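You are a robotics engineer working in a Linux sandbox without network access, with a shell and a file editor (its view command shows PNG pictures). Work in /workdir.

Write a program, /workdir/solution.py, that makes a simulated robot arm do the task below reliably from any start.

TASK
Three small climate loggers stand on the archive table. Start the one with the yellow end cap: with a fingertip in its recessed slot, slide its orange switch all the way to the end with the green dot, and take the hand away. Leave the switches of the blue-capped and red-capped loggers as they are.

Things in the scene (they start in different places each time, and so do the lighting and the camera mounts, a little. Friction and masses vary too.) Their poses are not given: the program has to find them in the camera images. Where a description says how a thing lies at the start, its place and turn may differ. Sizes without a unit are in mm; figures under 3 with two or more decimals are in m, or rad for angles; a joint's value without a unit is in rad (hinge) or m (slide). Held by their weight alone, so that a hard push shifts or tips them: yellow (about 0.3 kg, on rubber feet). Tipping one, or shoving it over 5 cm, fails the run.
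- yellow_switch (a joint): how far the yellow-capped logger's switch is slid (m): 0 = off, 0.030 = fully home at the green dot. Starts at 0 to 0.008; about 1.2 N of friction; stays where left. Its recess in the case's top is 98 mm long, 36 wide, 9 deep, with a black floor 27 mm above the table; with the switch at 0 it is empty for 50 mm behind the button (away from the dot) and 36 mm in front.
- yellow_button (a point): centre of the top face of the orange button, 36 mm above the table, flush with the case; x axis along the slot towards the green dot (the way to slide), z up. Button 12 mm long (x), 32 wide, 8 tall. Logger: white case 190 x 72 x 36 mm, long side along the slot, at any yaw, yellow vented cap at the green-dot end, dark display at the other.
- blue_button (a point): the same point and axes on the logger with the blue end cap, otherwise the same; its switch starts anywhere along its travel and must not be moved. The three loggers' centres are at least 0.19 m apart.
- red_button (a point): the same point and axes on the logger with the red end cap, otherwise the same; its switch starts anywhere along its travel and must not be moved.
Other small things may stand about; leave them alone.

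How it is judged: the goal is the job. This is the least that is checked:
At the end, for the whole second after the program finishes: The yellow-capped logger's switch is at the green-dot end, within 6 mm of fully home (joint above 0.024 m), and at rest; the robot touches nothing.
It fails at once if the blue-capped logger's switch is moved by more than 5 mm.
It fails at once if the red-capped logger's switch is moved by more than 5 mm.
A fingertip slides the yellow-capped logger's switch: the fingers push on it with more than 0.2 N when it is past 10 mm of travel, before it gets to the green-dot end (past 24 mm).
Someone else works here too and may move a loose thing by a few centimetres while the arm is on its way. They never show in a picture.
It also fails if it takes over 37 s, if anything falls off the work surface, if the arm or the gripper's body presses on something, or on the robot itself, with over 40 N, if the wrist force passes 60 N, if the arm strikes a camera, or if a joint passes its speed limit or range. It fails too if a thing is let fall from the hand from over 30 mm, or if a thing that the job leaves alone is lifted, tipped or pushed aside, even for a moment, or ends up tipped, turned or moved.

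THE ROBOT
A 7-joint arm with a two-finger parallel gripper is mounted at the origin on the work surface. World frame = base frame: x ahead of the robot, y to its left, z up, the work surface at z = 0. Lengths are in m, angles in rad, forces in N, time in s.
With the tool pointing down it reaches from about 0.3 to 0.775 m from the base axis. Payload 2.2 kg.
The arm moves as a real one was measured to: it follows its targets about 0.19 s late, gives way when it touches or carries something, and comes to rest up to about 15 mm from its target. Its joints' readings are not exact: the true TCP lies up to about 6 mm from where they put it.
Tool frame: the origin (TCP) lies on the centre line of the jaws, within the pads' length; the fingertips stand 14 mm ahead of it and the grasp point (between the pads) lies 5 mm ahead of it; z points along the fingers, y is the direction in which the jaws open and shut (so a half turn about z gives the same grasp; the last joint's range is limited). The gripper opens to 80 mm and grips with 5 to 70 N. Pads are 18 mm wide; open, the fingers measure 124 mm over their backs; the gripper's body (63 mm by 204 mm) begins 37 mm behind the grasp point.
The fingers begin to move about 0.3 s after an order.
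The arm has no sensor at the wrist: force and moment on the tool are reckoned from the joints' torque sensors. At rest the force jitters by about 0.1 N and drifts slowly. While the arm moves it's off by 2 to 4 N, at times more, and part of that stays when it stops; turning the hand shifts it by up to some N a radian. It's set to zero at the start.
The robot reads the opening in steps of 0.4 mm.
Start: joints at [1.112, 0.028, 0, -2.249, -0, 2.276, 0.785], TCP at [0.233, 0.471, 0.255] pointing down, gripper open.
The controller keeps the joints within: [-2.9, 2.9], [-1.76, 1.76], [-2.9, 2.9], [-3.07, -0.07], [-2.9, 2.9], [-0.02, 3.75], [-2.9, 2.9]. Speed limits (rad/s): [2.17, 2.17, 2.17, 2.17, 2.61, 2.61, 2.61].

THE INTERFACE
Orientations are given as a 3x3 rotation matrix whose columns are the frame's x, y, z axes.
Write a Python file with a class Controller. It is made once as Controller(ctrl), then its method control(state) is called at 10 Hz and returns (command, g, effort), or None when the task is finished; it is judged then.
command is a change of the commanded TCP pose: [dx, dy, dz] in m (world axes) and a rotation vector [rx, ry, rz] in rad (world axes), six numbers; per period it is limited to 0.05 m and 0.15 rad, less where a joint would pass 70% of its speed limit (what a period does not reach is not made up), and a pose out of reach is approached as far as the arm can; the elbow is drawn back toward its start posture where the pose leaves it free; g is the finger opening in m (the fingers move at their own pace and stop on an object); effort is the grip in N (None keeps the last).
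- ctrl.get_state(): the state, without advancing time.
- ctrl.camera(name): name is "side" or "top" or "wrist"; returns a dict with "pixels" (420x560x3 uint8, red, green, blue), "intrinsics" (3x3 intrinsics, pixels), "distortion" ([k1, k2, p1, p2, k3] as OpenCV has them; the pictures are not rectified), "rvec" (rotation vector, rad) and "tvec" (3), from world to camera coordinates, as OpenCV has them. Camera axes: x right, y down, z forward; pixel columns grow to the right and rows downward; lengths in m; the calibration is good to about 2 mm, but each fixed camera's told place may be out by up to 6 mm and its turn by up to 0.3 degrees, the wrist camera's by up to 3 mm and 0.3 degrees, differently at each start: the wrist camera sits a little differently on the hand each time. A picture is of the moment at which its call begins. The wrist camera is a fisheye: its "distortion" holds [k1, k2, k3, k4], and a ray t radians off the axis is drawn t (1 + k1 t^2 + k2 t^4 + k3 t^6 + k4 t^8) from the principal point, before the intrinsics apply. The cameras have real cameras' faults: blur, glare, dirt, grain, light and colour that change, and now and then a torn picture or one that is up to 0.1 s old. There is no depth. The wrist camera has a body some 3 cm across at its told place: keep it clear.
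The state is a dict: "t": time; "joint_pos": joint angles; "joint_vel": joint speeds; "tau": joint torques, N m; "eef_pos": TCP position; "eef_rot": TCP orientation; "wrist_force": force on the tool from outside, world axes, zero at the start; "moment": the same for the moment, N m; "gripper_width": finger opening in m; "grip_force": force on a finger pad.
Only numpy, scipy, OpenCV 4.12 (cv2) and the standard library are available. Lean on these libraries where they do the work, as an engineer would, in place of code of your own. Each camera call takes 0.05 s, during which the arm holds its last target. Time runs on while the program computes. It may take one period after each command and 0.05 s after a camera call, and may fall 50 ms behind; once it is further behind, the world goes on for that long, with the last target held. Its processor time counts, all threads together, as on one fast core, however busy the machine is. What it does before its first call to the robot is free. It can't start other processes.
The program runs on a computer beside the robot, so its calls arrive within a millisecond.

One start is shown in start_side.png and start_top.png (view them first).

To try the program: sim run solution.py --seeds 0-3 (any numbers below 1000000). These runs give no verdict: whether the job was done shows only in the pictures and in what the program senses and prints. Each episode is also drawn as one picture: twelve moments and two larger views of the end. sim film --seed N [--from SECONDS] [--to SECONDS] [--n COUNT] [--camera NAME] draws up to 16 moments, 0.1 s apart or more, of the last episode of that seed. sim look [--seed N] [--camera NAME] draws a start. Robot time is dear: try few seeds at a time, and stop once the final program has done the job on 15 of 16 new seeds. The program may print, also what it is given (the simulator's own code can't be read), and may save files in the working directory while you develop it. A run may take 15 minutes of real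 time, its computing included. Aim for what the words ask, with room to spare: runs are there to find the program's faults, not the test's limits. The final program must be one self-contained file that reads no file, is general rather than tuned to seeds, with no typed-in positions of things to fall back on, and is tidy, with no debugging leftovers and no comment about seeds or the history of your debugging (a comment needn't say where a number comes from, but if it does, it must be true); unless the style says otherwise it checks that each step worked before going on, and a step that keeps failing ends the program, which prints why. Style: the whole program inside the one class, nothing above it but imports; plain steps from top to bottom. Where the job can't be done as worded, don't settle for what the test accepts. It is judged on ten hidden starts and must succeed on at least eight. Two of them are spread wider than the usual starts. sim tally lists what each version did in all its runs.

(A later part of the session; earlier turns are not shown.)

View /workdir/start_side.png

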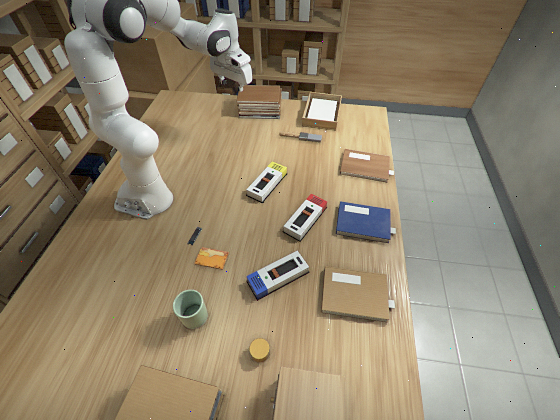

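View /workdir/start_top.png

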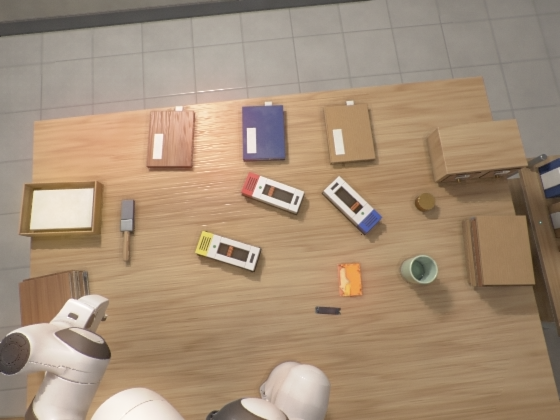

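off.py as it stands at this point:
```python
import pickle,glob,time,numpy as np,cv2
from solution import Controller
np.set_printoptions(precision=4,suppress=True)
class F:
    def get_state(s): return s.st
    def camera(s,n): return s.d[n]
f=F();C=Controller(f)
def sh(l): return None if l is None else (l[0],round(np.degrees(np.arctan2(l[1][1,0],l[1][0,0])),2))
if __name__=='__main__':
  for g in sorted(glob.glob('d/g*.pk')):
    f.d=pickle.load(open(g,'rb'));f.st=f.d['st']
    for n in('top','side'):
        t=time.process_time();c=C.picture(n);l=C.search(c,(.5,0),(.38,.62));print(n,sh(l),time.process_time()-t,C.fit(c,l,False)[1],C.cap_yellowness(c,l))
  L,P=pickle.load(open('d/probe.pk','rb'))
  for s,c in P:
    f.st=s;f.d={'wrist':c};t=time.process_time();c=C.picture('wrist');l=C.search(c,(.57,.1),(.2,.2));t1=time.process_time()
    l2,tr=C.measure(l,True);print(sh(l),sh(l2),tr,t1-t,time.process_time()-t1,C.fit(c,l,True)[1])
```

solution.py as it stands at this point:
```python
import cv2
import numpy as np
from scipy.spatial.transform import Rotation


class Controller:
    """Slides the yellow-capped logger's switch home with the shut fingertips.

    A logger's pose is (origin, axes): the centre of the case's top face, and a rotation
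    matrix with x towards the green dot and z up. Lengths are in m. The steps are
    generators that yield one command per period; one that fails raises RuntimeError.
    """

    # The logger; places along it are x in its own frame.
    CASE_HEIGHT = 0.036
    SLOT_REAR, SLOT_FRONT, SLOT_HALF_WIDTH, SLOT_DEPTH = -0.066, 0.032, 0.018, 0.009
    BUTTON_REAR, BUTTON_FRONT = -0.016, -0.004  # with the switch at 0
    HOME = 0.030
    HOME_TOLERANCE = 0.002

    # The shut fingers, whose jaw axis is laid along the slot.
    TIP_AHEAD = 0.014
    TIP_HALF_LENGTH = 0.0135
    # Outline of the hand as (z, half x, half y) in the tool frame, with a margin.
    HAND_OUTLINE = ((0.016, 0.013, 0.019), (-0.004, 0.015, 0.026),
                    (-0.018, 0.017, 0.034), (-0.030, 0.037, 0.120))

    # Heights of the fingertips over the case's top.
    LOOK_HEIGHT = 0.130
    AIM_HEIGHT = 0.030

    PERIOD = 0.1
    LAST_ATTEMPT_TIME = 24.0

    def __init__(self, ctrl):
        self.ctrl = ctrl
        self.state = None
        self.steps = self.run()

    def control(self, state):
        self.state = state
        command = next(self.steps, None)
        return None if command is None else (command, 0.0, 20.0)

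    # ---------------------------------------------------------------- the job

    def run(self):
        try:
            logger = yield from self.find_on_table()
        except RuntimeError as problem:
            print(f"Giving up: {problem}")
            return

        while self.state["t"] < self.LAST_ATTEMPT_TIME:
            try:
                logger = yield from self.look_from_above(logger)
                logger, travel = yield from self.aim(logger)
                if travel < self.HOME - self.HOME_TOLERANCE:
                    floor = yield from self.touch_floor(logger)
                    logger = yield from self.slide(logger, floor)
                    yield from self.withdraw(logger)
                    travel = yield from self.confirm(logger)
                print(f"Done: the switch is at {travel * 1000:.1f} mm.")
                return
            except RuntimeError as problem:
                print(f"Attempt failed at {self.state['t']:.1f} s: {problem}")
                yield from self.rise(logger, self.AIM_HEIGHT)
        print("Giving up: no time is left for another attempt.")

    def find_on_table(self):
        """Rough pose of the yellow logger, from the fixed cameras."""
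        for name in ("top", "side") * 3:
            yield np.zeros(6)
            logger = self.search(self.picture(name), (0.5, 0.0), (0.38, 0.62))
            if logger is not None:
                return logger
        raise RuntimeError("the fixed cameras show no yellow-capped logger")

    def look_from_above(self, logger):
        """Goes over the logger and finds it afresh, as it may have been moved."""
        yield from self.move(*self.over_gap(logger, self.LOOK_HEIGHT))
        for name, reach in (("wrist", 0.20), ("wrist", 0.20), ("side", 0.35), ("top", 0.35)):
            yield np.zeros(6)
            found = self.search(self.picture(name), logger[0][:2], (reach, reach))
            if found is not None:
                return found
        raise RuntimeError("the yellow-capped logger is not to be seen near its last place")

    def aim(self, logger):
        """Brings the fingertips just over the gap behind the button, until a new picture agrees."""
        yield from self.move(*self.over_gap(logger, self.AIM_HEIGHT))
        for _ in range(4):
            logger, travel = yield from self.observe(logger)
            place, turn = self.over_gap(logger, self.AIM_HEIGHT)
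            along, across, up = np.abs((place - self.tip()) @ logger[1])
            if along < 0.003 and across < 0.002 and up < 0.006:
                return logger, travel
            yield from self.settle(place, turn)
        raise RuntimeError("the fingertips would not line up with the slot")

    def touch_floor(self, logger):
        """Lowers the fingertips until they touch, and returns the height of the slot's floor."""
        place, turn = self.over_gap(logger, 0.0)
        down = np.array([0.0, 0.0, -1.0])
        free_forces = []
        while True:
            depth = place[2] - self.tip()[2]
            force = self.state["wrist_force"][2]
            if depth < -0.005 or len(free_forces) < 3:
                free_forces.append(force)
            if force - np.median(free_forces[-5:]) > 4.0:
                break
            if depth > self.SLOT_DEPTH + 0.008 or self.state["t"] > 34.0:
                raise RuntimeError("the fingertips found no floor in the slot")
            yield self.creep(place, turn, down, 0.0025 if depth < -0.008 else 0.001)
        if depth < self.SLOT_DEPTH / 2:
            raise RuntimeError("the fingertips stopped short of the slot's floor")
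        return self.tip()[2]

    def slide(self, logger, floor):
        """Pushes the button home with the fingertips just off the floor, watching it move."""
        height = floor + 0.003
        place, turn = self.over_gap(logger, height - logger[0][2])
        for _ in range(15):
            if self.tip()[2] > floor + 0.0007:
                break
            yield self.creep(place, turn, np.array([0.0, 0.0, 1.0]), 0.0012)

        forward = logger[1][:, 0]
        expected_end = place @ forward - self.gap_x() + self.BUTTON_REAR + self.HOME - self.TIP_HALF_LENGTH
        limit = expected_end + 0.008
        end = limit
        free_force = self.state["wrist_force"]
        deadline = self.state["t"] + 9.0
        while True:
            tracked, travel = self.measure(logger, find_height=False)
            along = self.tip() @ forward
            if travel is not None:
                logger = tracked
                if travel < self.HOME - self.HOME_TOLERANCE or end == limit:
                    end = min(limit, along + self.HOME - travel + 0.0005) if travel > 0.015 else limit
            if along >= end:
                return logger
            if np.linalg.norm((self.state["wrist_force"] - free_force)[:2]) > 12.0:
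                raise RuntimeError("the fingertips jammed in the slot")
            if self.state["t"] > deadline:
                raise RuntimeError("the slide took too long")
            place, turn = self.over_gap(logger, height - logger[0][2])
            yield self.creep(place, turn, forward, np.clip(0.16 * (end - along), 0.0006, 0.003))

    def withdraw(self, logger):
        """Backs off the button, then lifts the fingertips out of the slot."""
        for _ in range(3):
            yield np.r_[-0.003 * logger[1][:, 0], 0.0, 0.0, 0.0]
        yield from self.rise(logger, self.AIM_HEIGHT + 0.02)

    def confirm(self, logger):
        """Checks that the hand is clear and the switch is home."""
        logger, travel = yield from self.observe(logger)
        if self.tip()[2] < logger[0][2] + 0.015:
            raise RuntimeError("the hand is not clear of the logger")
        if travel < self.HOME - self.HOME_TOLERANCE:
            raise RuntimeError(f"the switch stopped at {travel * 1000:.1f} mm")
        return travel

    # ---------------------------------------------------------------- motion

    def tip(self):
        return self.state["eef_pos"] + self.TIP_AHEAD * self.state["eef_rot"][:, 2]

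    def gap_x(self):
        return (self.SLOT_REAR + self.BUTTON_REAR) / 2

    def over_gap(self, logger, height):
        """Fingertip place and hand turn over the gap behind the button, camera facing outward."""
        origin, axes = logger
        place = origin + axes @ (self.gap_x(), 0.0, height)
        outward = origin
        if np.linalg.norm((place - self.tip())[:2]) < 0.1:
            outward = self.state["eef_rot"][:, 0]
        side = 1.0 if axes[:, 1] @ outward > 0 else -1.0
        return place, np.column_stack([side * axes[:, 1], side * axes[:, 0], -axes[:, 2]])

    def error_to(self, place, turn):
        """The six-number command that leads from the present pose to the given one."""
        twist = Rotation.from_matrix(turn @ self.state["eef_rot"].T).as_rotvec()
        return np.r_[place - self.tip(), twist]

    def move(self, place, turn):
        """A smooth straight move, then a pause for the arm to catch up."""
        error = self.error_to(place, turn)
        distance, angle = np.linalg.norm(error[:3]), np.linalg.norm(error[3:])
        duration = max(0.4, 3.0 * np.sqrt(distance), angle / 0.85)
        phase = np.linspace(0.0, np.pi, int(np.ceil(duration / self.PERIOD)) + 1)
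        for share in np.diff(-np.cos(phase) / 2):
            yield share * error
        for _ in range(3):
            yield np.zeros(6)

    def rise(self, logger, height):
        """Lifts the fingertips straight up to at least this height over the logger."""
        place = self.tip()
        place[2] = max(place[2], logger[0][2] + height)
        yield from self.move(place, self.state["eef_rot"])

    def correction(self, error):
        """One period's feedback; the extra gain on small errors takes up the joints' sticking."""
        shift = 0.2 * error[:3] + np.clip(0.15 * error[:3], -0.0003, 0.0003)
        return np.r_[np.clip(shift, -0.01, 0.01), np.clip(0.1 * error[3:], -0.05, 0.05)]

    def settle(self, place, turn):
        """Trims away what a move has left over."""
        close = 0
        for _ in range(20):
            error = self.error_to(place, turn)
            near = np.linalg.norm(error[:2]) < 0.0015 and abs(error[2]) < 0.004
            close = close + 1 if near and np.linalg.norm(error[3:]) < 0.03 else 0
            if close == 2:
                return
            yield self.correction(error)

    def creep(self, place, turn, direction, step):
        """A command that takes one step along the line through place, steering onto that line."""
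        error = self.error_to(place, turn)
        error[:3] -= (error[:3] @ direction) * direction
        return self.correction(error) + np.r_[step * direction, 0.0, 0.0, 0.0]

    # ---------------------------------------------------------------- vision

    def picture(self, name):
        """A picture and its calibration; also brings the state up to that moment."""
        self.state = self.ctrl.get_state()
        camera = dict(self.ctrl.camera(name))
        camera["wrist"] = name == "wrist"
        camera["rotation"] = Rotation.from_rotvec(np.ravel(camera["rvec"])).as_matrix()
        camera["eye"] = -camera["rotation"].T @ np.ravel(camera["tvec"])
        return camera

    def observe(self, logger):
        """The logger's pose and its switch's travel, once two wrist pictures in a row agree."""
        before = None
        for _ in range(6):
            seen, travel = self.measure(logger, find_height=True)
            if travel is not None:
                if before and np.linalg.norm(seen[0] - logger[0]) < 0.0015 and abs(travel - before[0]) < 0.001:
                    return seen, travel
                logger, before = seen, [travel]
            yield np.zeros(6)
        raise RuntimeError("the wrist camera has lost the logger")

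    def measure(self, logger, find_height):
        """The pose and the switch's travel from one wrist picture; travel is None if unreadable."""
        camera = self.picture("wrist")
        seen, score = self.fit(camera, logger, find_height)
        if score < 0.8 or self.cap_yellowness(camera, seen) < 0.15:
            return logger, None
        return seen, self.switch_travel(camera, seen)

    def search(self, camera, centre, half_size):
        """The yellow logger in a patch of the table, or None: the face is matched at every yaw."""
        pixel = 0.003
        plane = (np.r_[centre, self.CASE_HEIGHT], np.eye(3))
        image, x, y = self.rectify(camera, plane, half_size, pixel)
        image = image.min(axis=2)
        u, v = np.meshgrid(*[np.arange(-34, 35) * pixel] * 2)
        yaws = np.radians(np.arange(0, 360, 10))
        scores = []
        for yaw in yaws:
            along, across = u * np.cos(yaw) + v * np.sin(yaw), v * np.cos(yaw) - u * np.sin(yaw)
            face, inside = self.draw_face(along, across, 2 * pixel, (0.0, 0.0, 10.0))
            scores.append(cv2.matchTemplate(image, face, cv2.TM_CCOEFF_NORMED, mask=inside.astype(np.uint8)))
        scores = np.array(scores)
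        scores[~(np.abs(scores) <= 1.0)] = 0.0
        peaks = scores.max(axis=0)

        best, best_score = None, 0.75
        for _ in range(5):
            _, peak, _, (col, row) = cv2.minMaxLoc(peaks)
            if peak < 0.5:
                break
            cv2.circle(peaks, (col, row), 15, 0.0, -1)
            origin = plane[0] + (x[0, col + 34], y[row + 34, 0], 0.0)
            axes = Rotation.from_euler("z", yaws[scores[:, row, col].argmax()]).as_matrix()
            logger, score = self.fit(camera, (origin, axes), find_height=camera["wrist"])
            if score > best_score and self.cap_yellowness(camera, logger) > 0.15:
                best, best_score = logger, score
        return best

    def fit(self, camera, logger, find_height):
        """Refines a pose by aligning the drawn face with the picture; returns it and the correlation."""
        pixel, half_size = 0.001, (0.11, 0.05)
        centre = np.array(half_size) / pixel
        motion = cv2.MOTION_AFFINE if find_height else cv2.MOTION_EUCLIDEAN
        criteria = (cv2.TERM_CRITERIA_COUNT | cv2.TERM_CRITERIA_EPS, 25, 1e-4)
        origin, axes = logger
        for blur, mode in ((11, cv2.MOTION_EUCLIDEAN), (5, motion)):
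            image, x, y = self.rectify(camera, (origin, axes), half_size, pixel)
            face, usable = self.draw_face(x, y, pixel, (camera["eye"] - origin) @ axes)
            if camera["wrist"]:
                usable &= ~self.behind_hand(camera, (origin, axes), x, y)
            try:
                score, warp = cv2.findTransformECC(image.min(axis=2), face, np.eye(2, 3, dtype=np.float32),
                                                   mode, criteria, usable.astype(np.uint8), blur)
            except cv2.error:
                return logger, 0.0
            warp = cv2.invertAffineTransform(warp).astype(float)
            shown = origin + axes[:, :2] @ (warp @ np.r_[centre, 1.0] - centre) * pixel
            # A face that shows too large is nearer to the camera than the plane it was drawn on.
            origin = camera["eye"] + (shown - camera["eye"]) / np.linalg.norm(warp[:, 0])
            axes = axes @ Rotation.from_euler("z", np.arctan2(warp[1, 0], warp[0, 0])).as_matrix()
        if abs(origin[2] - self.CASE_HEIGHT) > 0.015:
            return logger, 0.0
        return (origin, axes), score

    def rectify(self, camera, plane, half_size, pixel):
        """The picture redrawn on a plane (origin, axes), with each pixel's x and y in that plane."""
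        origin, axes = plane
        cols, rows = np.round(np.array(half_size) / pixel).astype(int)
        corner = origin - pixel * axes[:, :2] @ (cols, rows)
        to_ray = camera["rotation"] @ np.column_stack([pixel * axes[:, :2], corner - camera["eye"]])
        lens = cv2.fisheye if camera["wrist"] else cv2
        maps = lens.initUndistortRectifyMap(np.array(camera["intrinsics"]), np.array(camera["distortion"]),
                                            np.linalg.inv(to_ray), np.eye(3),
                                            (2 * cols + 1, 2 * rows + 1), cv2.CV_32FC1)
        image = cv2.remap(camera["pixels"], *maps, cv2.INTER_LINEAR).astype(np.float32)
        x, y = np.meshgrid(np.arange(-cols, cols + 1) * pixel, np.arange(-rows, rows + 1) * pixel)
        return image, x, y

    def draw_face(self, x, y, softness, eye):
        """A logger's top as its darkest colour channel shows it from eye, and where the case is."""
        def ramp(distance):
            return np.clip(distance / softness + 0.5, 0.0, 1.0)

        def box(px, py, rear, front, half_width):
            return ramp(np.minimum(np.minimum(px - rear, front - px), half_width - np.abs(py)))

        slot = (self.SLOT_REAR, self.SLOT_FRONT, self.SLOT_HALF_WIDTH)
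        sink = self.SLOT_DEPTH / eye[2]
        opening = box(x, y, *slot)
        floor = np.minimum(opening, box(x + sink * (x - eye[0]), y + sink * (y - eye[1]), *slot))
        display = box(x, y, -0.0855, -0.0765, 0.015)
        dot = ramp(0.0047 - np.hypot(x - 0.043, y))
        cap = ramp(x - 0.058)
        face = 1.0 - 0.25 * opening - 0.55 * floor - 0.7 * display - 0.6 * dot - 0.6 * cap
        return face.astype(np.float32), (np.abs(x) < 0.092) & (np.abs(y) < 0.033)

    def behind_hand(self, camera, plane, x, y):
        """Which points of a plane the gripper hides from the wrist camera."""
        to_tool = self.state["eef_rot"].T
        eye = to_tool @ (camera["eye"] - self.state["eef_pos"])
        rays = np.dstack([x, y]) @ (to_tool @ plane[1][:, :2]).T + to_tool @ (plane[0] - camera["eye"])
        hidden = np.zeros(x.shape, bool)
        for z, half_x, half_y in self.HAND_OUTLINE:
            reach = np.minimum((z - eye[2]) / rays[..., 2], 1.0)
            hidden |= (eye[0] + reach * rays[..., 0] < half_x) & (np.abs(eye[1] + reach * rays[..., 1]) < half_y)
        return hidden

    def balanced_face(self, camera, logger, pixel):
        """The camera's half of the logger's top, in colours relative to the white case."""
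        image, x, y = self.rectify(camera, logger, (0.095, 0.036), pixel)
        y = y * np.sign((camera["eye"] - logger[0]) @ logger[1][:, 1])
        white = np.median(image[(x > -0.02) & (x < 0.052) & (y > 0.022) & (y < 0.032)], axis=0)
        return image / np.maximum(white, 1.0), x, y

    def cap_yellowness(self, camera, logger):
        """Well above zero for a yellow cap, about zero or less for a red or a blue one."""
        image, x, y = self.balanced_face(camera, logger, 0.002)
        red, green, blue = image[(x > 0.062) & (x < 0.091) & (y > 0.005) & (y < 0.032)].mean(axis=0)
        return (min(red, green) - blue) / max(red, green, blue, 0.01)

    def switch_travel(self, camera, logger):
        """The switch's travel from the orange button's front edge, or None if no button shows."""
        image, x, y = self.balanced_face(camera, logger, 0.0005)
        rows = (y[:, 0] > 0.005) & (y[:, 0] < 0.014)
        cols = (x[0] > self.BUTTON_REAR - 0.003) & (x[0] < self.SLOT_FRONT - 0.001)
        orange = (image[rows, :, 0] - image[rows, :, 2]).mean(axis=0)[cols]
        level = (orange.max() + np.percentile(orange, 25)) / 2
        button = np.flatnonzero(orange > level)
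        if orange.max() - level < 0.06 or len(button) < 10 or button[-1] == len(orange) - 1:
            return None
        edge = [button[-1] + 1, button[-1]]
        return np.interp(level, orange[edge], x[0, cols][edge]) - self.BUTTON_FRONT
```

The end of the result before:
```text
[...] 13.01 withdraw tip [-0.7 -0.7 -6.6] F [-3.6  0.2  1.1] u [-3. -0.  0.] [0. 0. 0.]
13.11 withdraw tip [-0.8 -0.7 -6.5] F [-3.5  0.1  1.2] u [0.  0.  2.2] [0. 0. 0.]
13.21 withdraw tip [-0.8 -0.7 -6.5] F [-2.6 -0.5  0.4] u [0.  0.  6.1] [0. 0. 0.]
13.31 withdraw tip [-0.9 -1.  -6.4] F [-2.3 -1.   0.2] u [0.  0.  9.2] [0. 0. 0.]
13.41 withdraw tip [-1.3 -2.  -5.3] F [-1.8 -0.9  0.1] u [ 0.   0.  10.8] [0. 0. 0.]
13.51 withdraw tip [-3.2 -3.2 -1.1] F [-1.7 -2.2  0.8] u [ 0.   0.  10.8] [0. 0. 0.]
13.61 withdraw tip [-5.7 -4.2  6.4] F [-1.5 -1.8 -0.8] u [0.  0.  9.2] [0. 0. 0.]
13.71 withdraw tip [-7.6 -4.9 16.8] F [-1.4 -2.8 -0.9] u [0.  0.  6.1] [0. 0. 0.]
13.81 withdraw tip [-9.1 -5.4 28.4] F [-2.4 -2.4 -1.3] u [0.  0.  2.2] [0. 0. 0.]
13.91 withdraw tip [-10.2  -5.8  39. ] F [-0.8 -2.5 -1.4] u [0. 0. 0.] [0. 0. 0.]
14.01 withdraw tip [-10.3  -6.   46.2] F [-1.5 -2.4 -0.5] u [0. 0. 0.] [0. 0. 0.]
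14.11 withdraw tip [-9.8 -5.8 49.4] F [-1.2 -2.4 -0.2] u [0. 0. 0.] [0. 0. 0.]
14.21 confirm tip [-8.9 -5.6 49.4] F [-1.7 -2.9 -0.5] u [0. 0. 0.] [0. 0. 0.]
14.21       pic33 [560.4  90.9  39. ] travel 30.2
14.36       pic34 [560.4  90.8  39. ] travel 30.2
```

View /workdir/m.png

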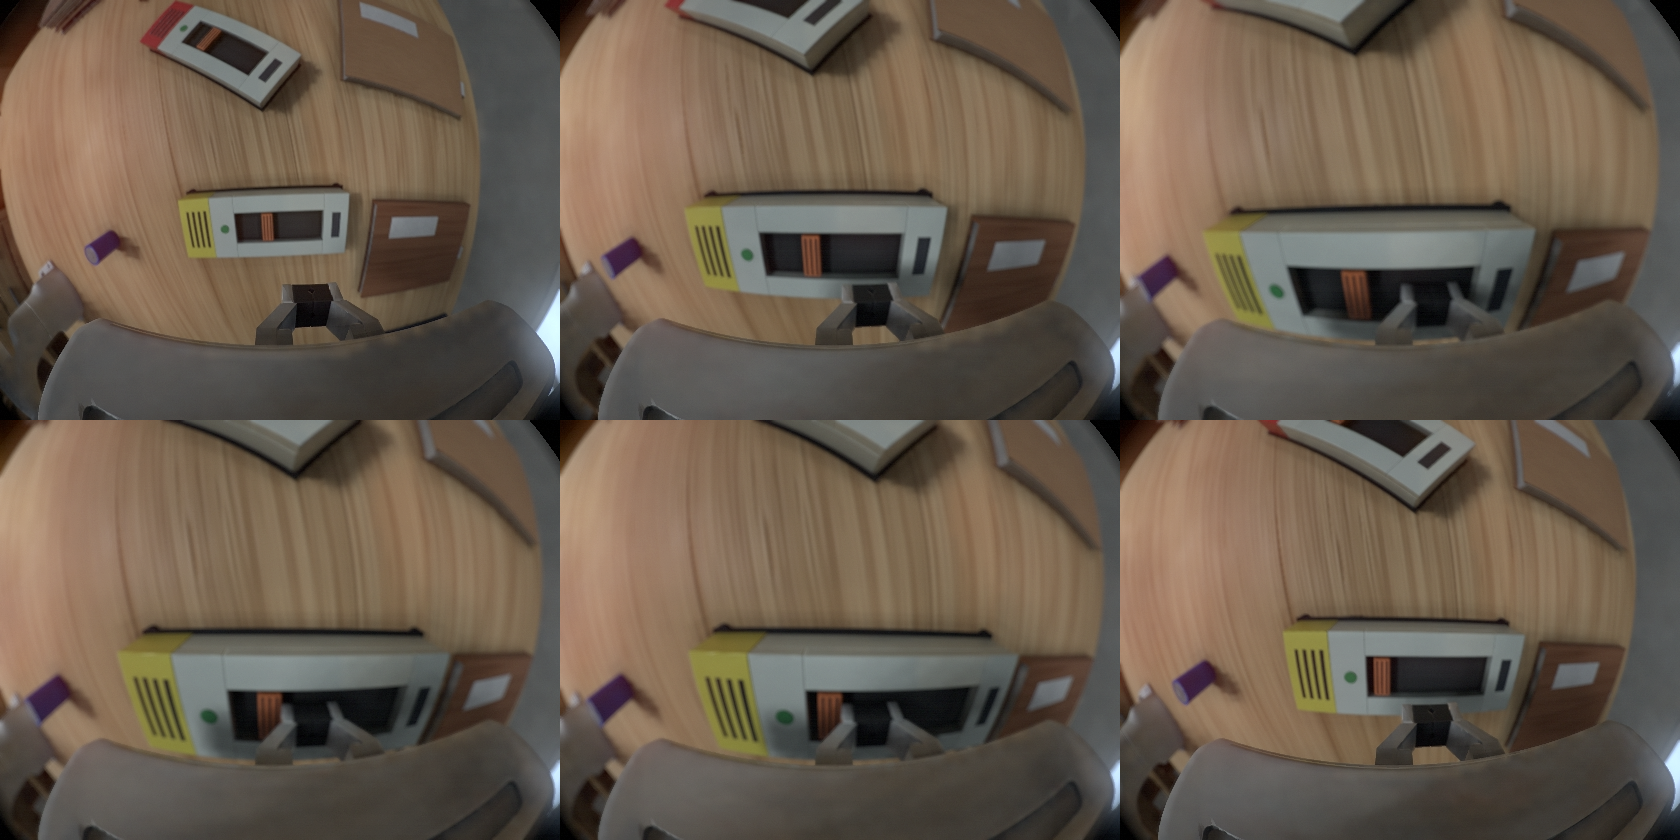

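```bash
cd /workdir; cat > ov.py <<'E'
import pickle,sys,numpy as np,cv2
from off import *
log,pics,ms=pickle.load(open(sys.argv[1],'rb'))
M={m[4]:m for m in ms}
rows=[]
for i in map(int,sys.argv[2:]):
    ph,st,c=pics[i];C.state=st;L=M[i][3][0]
    a,s=C.fit(c,L,True); print(i,sh(L),sh(a),s)
    im,x,y=C.rectify(c,L,(.1,.045),.00025)
    face,ins=C.draw_face(x,y,.00025,(c['eye']-L[0])@L[1]); hid=C.behind_hand(c,L,x,y)
    im=np.clip(im[...,::-1]*1.8,0,255).astype('u1');o=im.copy()
    o[cv2.Canny((face*255).astype('u1'),30,60)>0]=(0,0,255);o[cv2.Canny(hid.astype('u1')*255,30,60)>0]=(255,0,0)
    cv2.rectangle(o,(20,36),(780,324),(0,255,0))
    rows.append(np.hstack([im,o]))
cv2.imwrite('m.png',np.vstack(rows))
E
python3 ov.py d/r1799213683971148099.pk 3 4 20 32 34
```

View /workdir/m.png

```text
3 (array([0.5612, 0.0886, 0.0378]), np.float64(171.97)) (array([0.5612, 0.0887, 0.0378]), np.float64(171.98)) 0.9568236784607173
4 (array([0.5612, 0.0913, 0.0378]), np.float64(173.04)) (array([0.5591, 0.0971, 0.039 ]), np.float64(172.83)) 0.9262862241599137
20 (array([0.5611, 0.0924, 0.0378]), np.float64(173.87)) (array([0.561 , 0.096 , 0.0396]), np.float64(173.67)) 0.8766778505876069
32 (array([0.5603, 0.0937, 0.0378]), np.float64(174.1)) (array([0.5602, 0.094 , 0.039 ]), np.float64(174.1)) 0.8833315363937341
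34 (array([0.5604, 0.0908, 0.039 ]), np.float64(171.38)) (array([0.5603, 0.0908, 0.039 ]), np.float64(171.38)) 0.924129839441097
```

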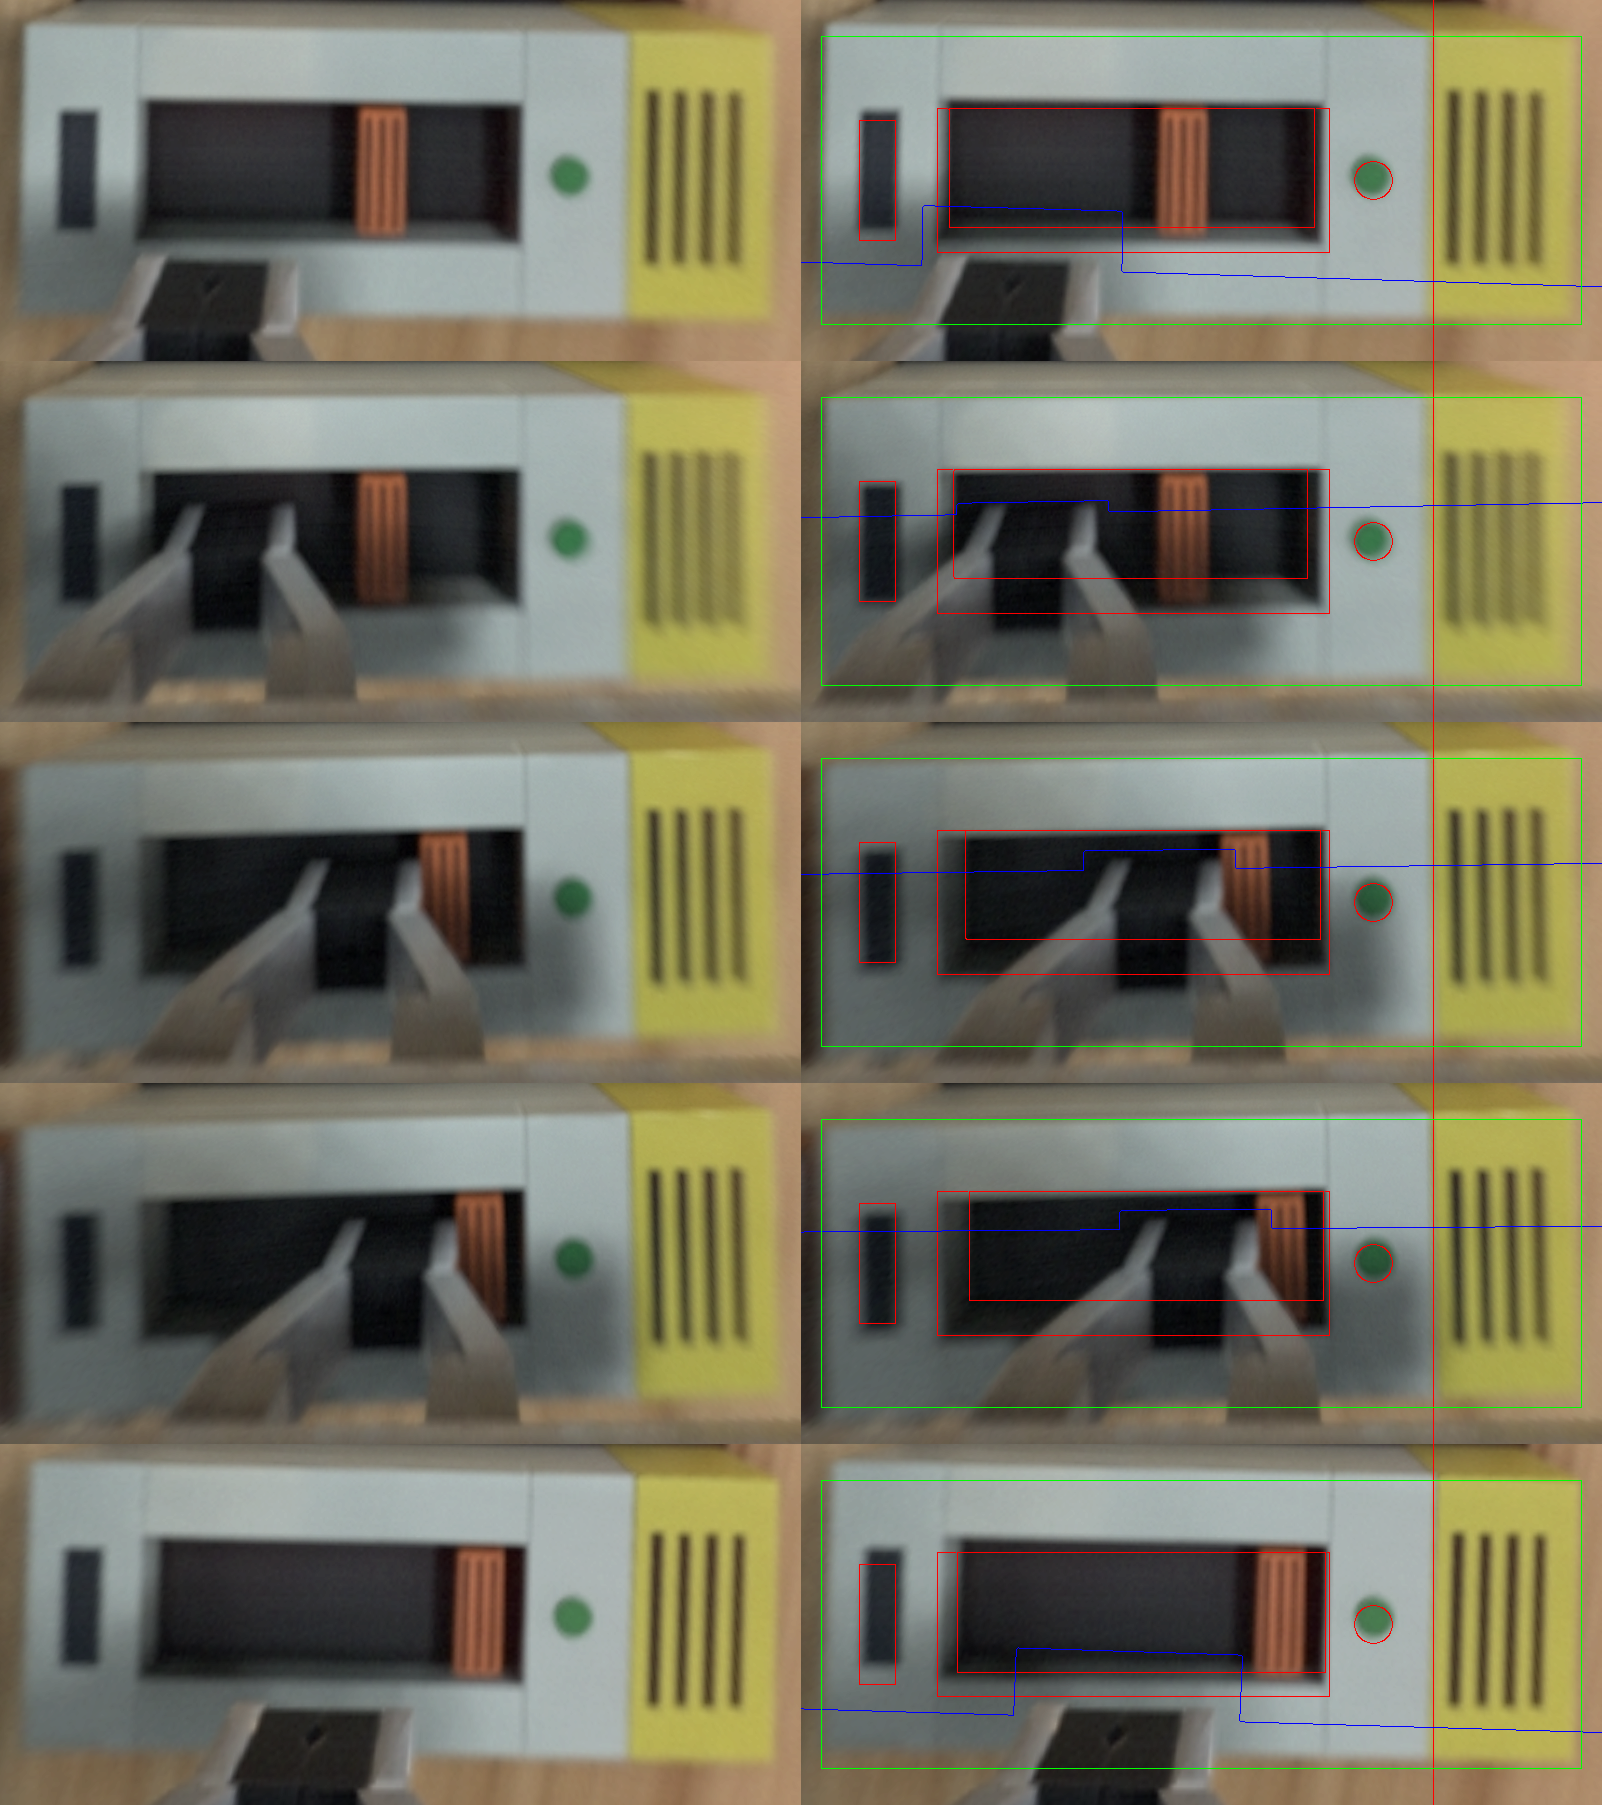

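```bash
cd /workdir; python3 - <<'E'
s=open('solution.py').read()
def rep(a,b):
    global s
    assert s.count(a)==1,a
    s=s.replace(a,b)
rep('''((0.016, 0.013, 0.019), (-0.004, 0.015, 0.026),
                    (-0.018, 0.017, 0.034), (-0.030, 0.037, 0.120))''','''((0.016, 0.012, 0.019), (0.000, 0.012, 0.023), (-0.008, 0.013, 0.028),
                    (-0.018, 0.014, 0.034), (-0.032, 0.019, 0.120))''')
rep("image = image.min(axis=2)\n","image = self.grey(image)\n")
rep("face, inside = self.draw_face(along","face, inside, _ = self.draw_face(along")
a=s.index("        for blur, mode in");b=s.index("            except cv2.error")
s=s[:a]+'''        for on_edges in (False, True, True):
            image, x, y = self.rectify(camera, (origin, axes), half_size, pixel)
            image = self.grey(image)
            face, usable, walls = self.draw_face(x, y, pixel, (camera["eye"] - origin) @ axes)
            if camera["wrist"]:
                usable &= ~self.behind_hand(camera, (origin, axes), x, y)
            mode, blur = cv2.MOTION_EUCLIDEAN, 11
            if on_edges:
                # Shadows and the slot's unevenly lit walls would pull a fit on plain brightness aside.
                mode, blur = motion, 5
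                image, face = (p - cv2.GaussianBlur(p, (0, 0), 3.0) for p in (image, face))
                usable &= ~walls
            try:
                score, warp = cv2.findTransformECC(image, face, np.eye(2, 3, dtype=np.float32),
                                                   mode, criteria, usable.astype(np.uint8), blur)
'''+s[b:]
a=s.index("    def draw_face");b=s.index("        def ramp")
s=s[:a]+'''    def grey(self, image):
        """Mean of green and blue, in which the cap, the dot and the vents all show."""
        return (image[..., 1] + image[..., 2]) / 2

    def draw_face(self, x, y, softness, eye):
        """The yellow logger's top in grey as seen from eye, with masks of the case and the slot's walls."""
'''+s[b:]
a=s.index("        floor = np.minimum(opening");b=s.index("    def behind_hand")
s=s[:a]+'''        floor_x, floor_y = x + sink * (x - eye[0]), y + sink * (y - eye[1])
        floor = np.minimum(opening, box(floor_x, floor_y, *slot))
        display = box(x, y, -0.0855, -0.0765, 0.015)
        dot = ramp(0.0047 - np.hypot(x - 0.043, y))
        cap = ramp(x - 0.058)
        vents = sum(box(x, y, at - 0.0013, at + 0.0013, 0.022) for at in (0.064, 0.071, 0.078, 0.085))
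        face = 1.0 - 0.45 * opening - 0.3 * floor - 0.7 * display - 0.5 * dot - 0.3 * cap - 0.45 * vents
        walls = cv2.dilate((opening - floor > 0.5).astype(np.uint8), np.ones((7, 7), np.uint8)) > 0
        return face.astype(np.float32), (np.abs(x) < 0.091) & (np.abs(y) < 0.030), walls

'''+s[b:]
open('solution.py','w').write(s)
E
sed -i 's/L=M\[i\]\[3\]\[0\]/L=M[i][3][0];L=C.fit(c,L,True)[0]/; s/face,ins=/face,ins,_=/' ov.py
python3 off.py; python3 ov.py d/r1799213683971148099.pk 3 4 20 32 34
cat > re.txt <<'E'
import pickle,sys,time
from off import *
log,pics,ms=pickle.load(open(sys.argv[1],'rb'))
L=ms[0][2]
for ph,st,l,r,i in ms:
    f.st=st;f.d={'wrist':pics[i][2]};t=time.process_time()
    L,tr=C.measure(L,ph!='slide');t=time.process_time()-t
    c=C.picture('wrist');a,s=C.fit(c,L,True)
    print(i,ph,L[0]*1e3,sh(L)[1],tr and round(tr*1e3,1),'| aff',a[0]*1e3,round(s,3),round(t,3))
E
mv re.txt replay.py; python3 replay.py d/r1799213683971148099.pk
```

View /workdir/m.png

```text
top (array([0.4913, 0.2588, 0.036 ]), np.float64(-116.45)) 0.853147568 0.8156336802379944 0.37284577
3 (array([0.5616, 0.0895, 0.0365]), np.float64(172.68)) (array([0.5616, 0.0895, 0.0365]), np.float64(172.68)) 0.9435172140657019
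4 (array([0.5611, 0.0903, 0.0364]), np.float64(172.47)) (array([0.5611, 0.0903, 0.0364]), np.float64(172.47)) 0.8476692659482936
20 (array([0.5611, 0.092 , 0.0371]), np.float64(172.49)) (array([0.5611, 0.092 , 0.0371]), np.float64(172.49)) 0.9236054582073623
32 (array([0.5601, 0.0934, 0.0372]), np.float64(172.45)) (array([0.5601, 0.0933, 0.0372]), np.float64(172.46)) 0.9348499790498205
34 (array([0.5605, 0.0926, 0.0374]), np.float64(172.54)) (array([0.5605, 0.0926, 0.0374]), np.float64(172.54)) 0.9403351828783827
2 aim [561.5496  89.5647  36.5045] 172.69 6.0 | aff [561.5513  89.5673  36.5087] 0.946 0.04
3 aim [561.592   89.5111  36.4893] 172.68 5.9 | aff [561.5926  89.5102  36.4901] 0.944 0.035
4 slide [561.2712  90.5754  36.4893] 172.5 6.2 | aff [561.1336  90.3345  36.3733] 0.848 0.037
5 slide [561.2922  90.5367  36.4893] 172.51 6.2 | aff [561.1205  90.289   36.3341] 0.849 0.037
6 slide [561.341   90.514   36.4893] 172.52 6.2 | aff [561.1967  90.2412  36.3777] 0.849 0.037
7 slide [561.3879  90.5232  36.4893] 172.51 6.2 | aff [561.2682  90.2719  36.3996] 0.849 0.059
8 slide [561.4492  90.5437  36.4893] 172.52 6.2 | aff [561.3707  90.4056  36.4377] 0.844 0.038
9 slide [561.4933  90.6384  36.4893] 172.52 6.3 | aff [561.454   90.5291  36.4805] 0.847 0.041
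10 slide [561.4791  90.733   36.4893] 172.54 6.3 | aff [561.481   90.6808  36.5142] 0.858 0.039
11 slide [561.4329  90.8536  36.4893] 172.54 6.2 | aff [561.4425  90.7097  36.5255] 0.872 0.069
12 slide [561.4068  90.9669  36.4893] 172.53 6.3 | aff [561.4894  90.9105  36.6178] 0.888 0.035
13 slide [561.3656  91.0238  36.4893] 172.57 6.3 | aff [561.5316  91.0724  36.7114] 0.896 0.036
14 slide [561.2916  91.0949  36.4893] 172.55 6.5 | aff [561.4771  91.0804  36.758 ] 0.904 0.032
15 slide [560.7757  91.2029  36.4893] 172.54 7.5 | aff [560.9818  91.2354  36.7746] 0.91 0.031
16 slide [560.7664  91.2894  36.4893] 172.55 9.7 | aff [561.0028  91.3447  36.8287] 0.912 0.038
17 slide [560.7512  91.3949  36.4893] 172.55 12.5 | aff [561.0374  91.5182  36.8969] 0.916 0.036
18 slide [560.7457  91.5027  36.4893] 172.56 15.3 | aff [561.0342  91.6684  36.9385] 0.918 0.037
19 slide [560.7218  91.5964  36.4894] 172.57 18.2 | aff [561.058   91.8447  37.0107] 0.92 0.035
20 slide [560.6926  91.6791  36.4894] 172.56 20.9 | aff [561.0556  91.9735  37.0692] 0.923 0.024
21 slide [560.6552  91.7667  36.4894] 172.56 23.1 | aff [561.0431  92.106   37.113 ] 0.925 0.04
22 slide [560.6262  91.8629  36.4894] 172.53 24.8 | aff [561.0225  92.22    37.1419] 0.925 0.028
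23 slide [560.6105  91.9047  36.4894] 172.54 26.1 | aff [561.0089  92.2891  37.1607] 0.926 0.039
24 slide [560.5915  91.946   36.4894] 172.53 27.2 | aff [560.9933  92.3437  37.1714] 0.929 0.023
25 slide [560.5771  91.9813  36.4894] 172.54 28.0 | aff [560.9757  92.3783  37.1747] 0.93 0.024
26 slide [560.5731  91.9912  36.4894] 172.53 28.5 | aff [560.9729  92.4006  37.1842] 0.932 0.043
27 slide [560.5644  92.0375  36.4894] 172.54 29.0 | aff [560.9654  92.4446  37.1874] 0.933 0.022
28 slide [560.5669  92.0643  36.4894] 172.53 29.6 | aff [560.9733  92.4833  37.2026] 0.934 0.026
29 slide [560.4886  92.1395  36.4894] 172.56 29.7 | aff [560.8853  92.5531  37.1945] 0.935 0.03
30 slide [560.4806  92.1537  36.4894] 172.54 29.8 | aff [560.8743  92.5539  37.1915] 0.935 0.025
31 slide [560.1705  92.4653  36.4894] 172.53 29.8 | aff [560.5704  92.8935  37.193 ] 0.935 0.024
32 slide [559.6911  92.9233  36.4894] 172.53 29.8 | aff [560.0943  93.3372  37.1913] 0.935 0.025
33 confirm [560.4622  92.5275  37.3411] 172.54 30.0 | aff [560.4619  92.5256  37.3392] 0.956 0.026
34 confirm [560.5371  92.649   37.4228] 172.54 30.1 | aff [560.5357  92.6366  37.4236] 0.94 0.026
Traceback (most recent call last):
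  File "/workdir/off.py", line 13, in <module>
    t=time.process_time();c=C.picture(n);l=C.search(c,(.5,0),(.38,.62));print(n,sh(l),time.process_time()-t,C.fit(c,l,False)[1],C.cap_yellowness(c,l))
                                                                                                            ~~~~~^^^^^^^^^^^
  File "/workdir/solution.py", line 295, in fit
    origin, axes = logger
    ^^^^^^^^^^^^
TypeError: cannot unpack non-iterable NoneType object
```

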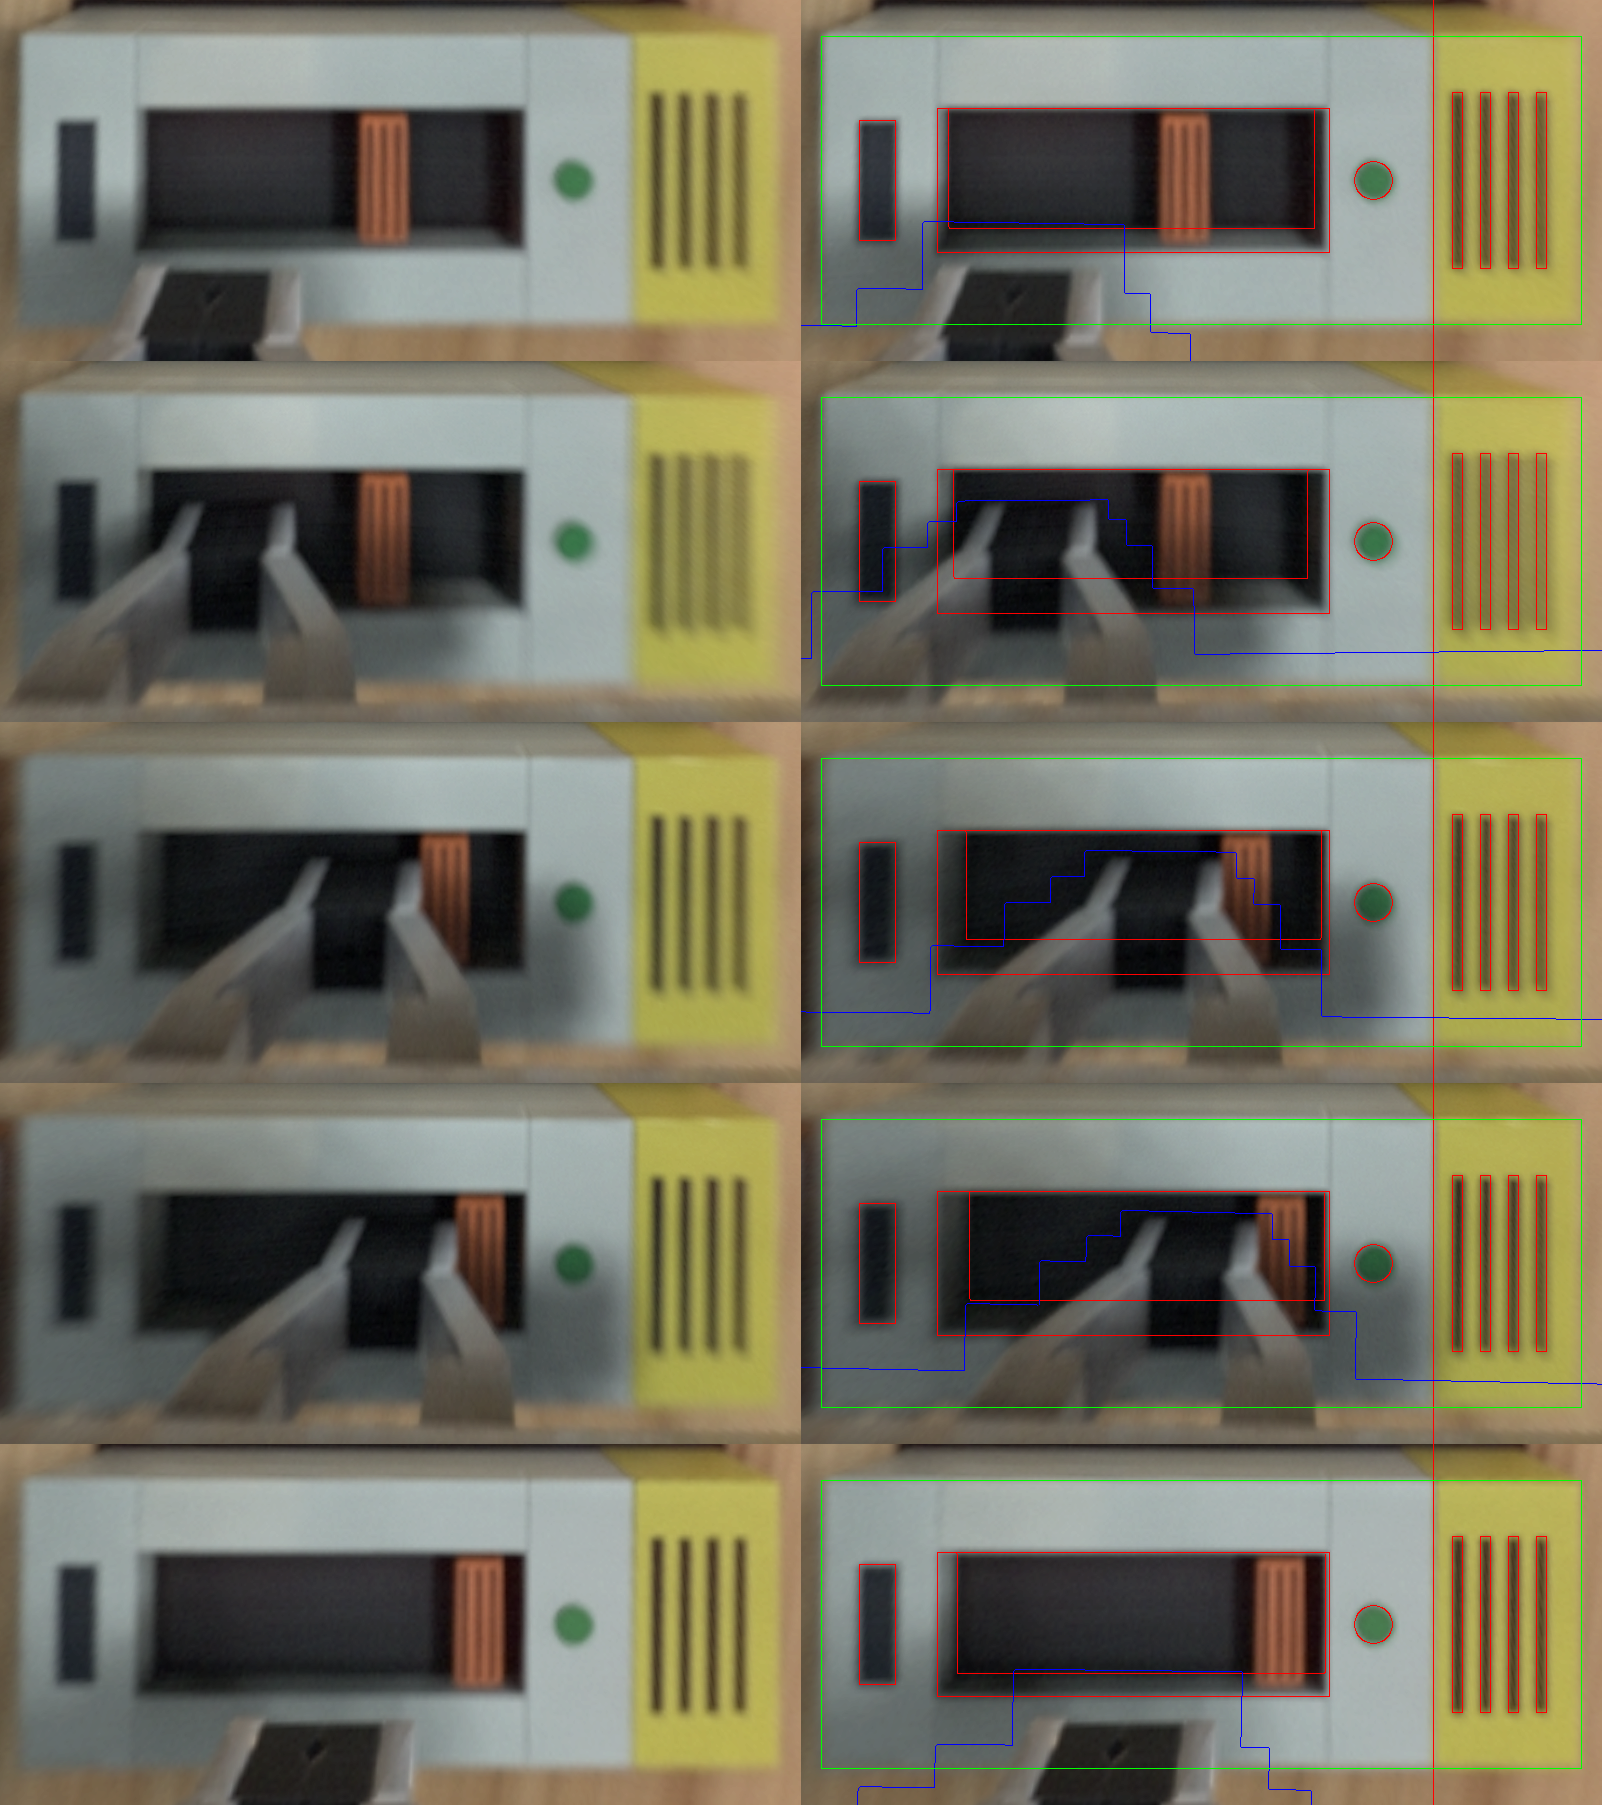

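```bash
cd /workdir; python3 - <<'E'
s=open('solution.py').read()
def rep(a,b):
    global s
    assert s.count(a)==1,a
    s=s.replace(a,b)
rep("floor = yield from self.touch_floor(logger)\n","logger, floor = yield from self.touch_floor(logger)\n")
a=s.index("    def touch_floor");b=s.index("    def withdraw")
s=s[:a]+'''    def touch_floor(self, logger):
        """Lowers the fingertips until they touch; returns the logger and the height of the slot's floor."""
        down = np.array([0.0, 0.0, -1.0])
        free_forces = [self.state["wrist_force"][2]]
        deadline = self.state["t"] + 6.0
        misses = 0
        while True:
            depth = logger[0][2] - self.tip()[2]
            if depth < -0.005:
                seen, travel = self.measure(logger, find_height=False)
                if travel is not None and np.linalg.norm(seen[0] - logger[0]) < 0.004:
                    logger, misses = seen, 0
                else:
                    misses += 1
                free_forces.append(self.state["wrist_force"][2])
            elif self.state["wrist_force"][2] - np.median(free_forces[-4:]) > 4.0:
                break
            if misses == 3:
                raise RuntimeError("the logger is no longer under the fingertips")
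            if depth > self.SLOT_DEPTH + 0.008 or self.state["t"] > deadline:
                raise RuntimeError("the fingertips found no floor in the slot")
            step = 0.0 if misses else 0.003 if depth < -0.008 else 0.001
            yield self.creep(*self.over_gap(logger, 0.0), down, step)
        if depth < self.SLOT_DEPTH / 2:
            raise RuntimeError("the fingertips stopped short of the slot's floor")
        return logger, self.tip()[2]

    def slide(self, logger, floor):
        """Pushes the button home with the fingertips just off the floor, watching it move."""
        height = floor + 0.0025 - logger[0][2]
        up, forward = logger[1][:, 2], logger[1][:, 0]
        for _ in range(15):
            if self.tip()[2] > floor + 0.0005:
                break
            yield self.creep(*self.over_gap(logger, height), up, 0.0012)

        expected_end = logger[0] @ forward + self.BUTTON_REAR + self.HOME - self.TIP_HALF_LENGTH
        end = expected_end
        free_force = self.state["wrist_force"]
        deadline = self.state["t"] + 8.0
        while True:
            logger, travel = self.measure(logger, find_height=False)
            along = self.tip() @ forward
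            if travel is not None and travel < self.HOME - self.HOME_TOLERANCE:
                end = np.clip(along + self.HOME - travel, expected_end - 0.004, expected_end + 0.007)
            if along >= end or (travel is not None and travel > self.HOME - 0.0007):
                return logger
            if np.linalg.norm((self.state["wrist_force"] - free_force)[:2]) > 12.0:
                raise RuntimeError("the fingertips jammed in the slot")
            if self.state["t"] > deadline:
                raise RuntimeError("the slide took too long")
            step = np.clip(0.18 * (end - along), 0.0006, 0.003)
            yield self.creep(*self.over_gap(logger, height), forward, step)

'''+s[b:]
rep('''    def gap_x(self):
        return (self.SLOT_REAR + self.BUTTON_REAR) / 2

''','')
rep("self.gap_x()","self.GAP_CENTRE")
rep("    HOME = 0.030\n","    GAP_CENTRE = (SLOT_REAR + BUTTON_REAR) / 2\n    HOME = 0.030\n")
rep("for on_edges in (False, True, True):","for on_edges in (False, True, True) if camera[\"wrist\"] else (False, False):")
rep("            mode, blur = cv2.MOTION_EUCLIDEAN, 11\n","")
rep("                mode, blur = motion, 5\n","")
rep("mode, criteria, usable.astype(np.uint8), blur)","motion, criteria, usable.astype(np.uint8), 5 if on_edges else 11)")
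rep("score < 0.8 or","score < self.GOOD_MATCH or")
rep("None, 0.75","None, self.GOOD_MATCH")
rep("    PERIOD = 0.1\n","    # Least correlation with the drawn face, and least cap_yellowness, that pass for the logger.\n    GOOD_MATCH = 0.7\n    YELLOW = 0.15\n\n    PERIOD = 0.1\n")
rep("seen) < 0.15","seen) < self.YELLOW");rep("logger) > 0.15","logger) > self.YELLOW")
rep('''        before = None
        for _ in range(6):
            seen, travel = self.measure(logger, find_height=True)
            if travel is not None:
                if before and np.linalg.norm(seen[0] - logger[0]) < 0.0015 and abs(travel - before[0]) < 0.001:
                    return seen, travel
                logger, before = seen, [travel]
''','''        last_travel = np.inf
        for _ in range(6):
            seen, travel = self.measure(logger, find_height=True)
            if travel is not None:
                if np.linalg.norm(seen[0] - logger[0]) < 0.0015 and abs(travel - last_travel) < 0.001:
                    return seen, travel
                logger, last_travel = seen, travel
''')
open('solution.py','w').write(s)
E
sed -i "s/r\[0\] if n=='aim'/r[0] if n in('aim','touch_floor')/" wrap.txt
python3 off.py
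cat > conv.py <<'E'
import pickle,sys
from off import *
from scipy.spatial.transform import Rotation as R
log,pics,ms=pickle.load(open(sys.argv[1],'rb'))
rng=np.random.default_rng(0)
for i in (1,3,20,34):
    ph,st,c=pics[i];C.state=st;L=C.fit(c,ms[0][3][0],True)[0];L=C.fit(c,L,True)[0]
    for amp in (.003,.006,.012):
        ok=wrong=0
        for k in range(25):
            o=L[0]+rng.uniform(-1,1,3)*amp; o[:2]+= (o[2]-L[0][2])*(c['eye']-L[0])[:2]/(c['eye']-L[0])[2]
            a,s=C.fit(c,(o,L[1]@R.from_euler('z',rng.uniform(-1,1)*amp*10).as_matrix()),True)
            e=np.linalg.norm(a[0]-L[0]); ok+=s>.7 and e<.001; wrong+=s>.7 and e>=.001
        print(i,amp,ok,wrong)
E
python3 conv.py d/r1799213683971148099.pk
```

```text
top (array([0.4917, 0.2595, 0.036 ]), np.float64(-116.38)) 0.895724846 0.9748980553315125 0.37088978
side (array([0.4895, 0.2616, 0.036 ]), np.float64(-116.02)) 0.8503027249999999 0.9690640893129621 0.32292956
top (array([0.5541, 0.1046, 0.036 ]), np.float64(171.32)) 0.8682706150000001 0.973955599446034 0.3802139
side (array([0.5599, 0.0917, 0.036 ]), np.float64(171.26)) 0.839046631 0.9665625010691806 0.41506034
(array([0.5654, 0.0887, 0.038 ]), np.float64(172.92)) (array([0.5654, 0.0887, 0.0379]), np.float64(172.92)) 0.007488278033385358 0.26546889100000026 0.0328535040000002 0.9514008525545857
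(array([0.5646, 0.0897, 0.0393]), np.float64(172.99)) (array([0.5646, 0.0897, 0.0393]), np.float64(172.99)) 0.008545172499253018 0.30335426899999973 0.03729509999999969 0.9536099928047107
(array([0.5639, 0.0903, 0.0383]), np.float64(172.98)) (array([0.5639, 0.0903, 0.0383]), np.float64(172.98)) 0.008958042280759429 0.2631732210000006 0.0345661039999996 0.9536037792132607
(array([0.5641, 0.0903, 0.0383]), np.float64(172.99)) (array([0.5641, 0.0903, 0.0383]), np.float64(172.99)) 0.008662754074790675 0.28108202200000054 0.0383093109999999 0.9507551355644392
(array([0.5638, 0.0905, 0.038 ]), np.float64(172.99)) (array([0.5638, 0.0905, 0.038 ]), np.float64(172.96)) 0.008993484628555013 0.30471834200000014 0.06452548299999972 0.9505435862737597
1 0.003 25 0
1 0.006 25 0
1 0.012 20 0
3 0.003 25 0
3 0.006 25 0
3 0.012 20 0
20 0.003 0 8
20 0.006 0 9
20 0.012 0 5
34 0.003 25 0
34 0.006 25 0
34 0.012 21 0
```

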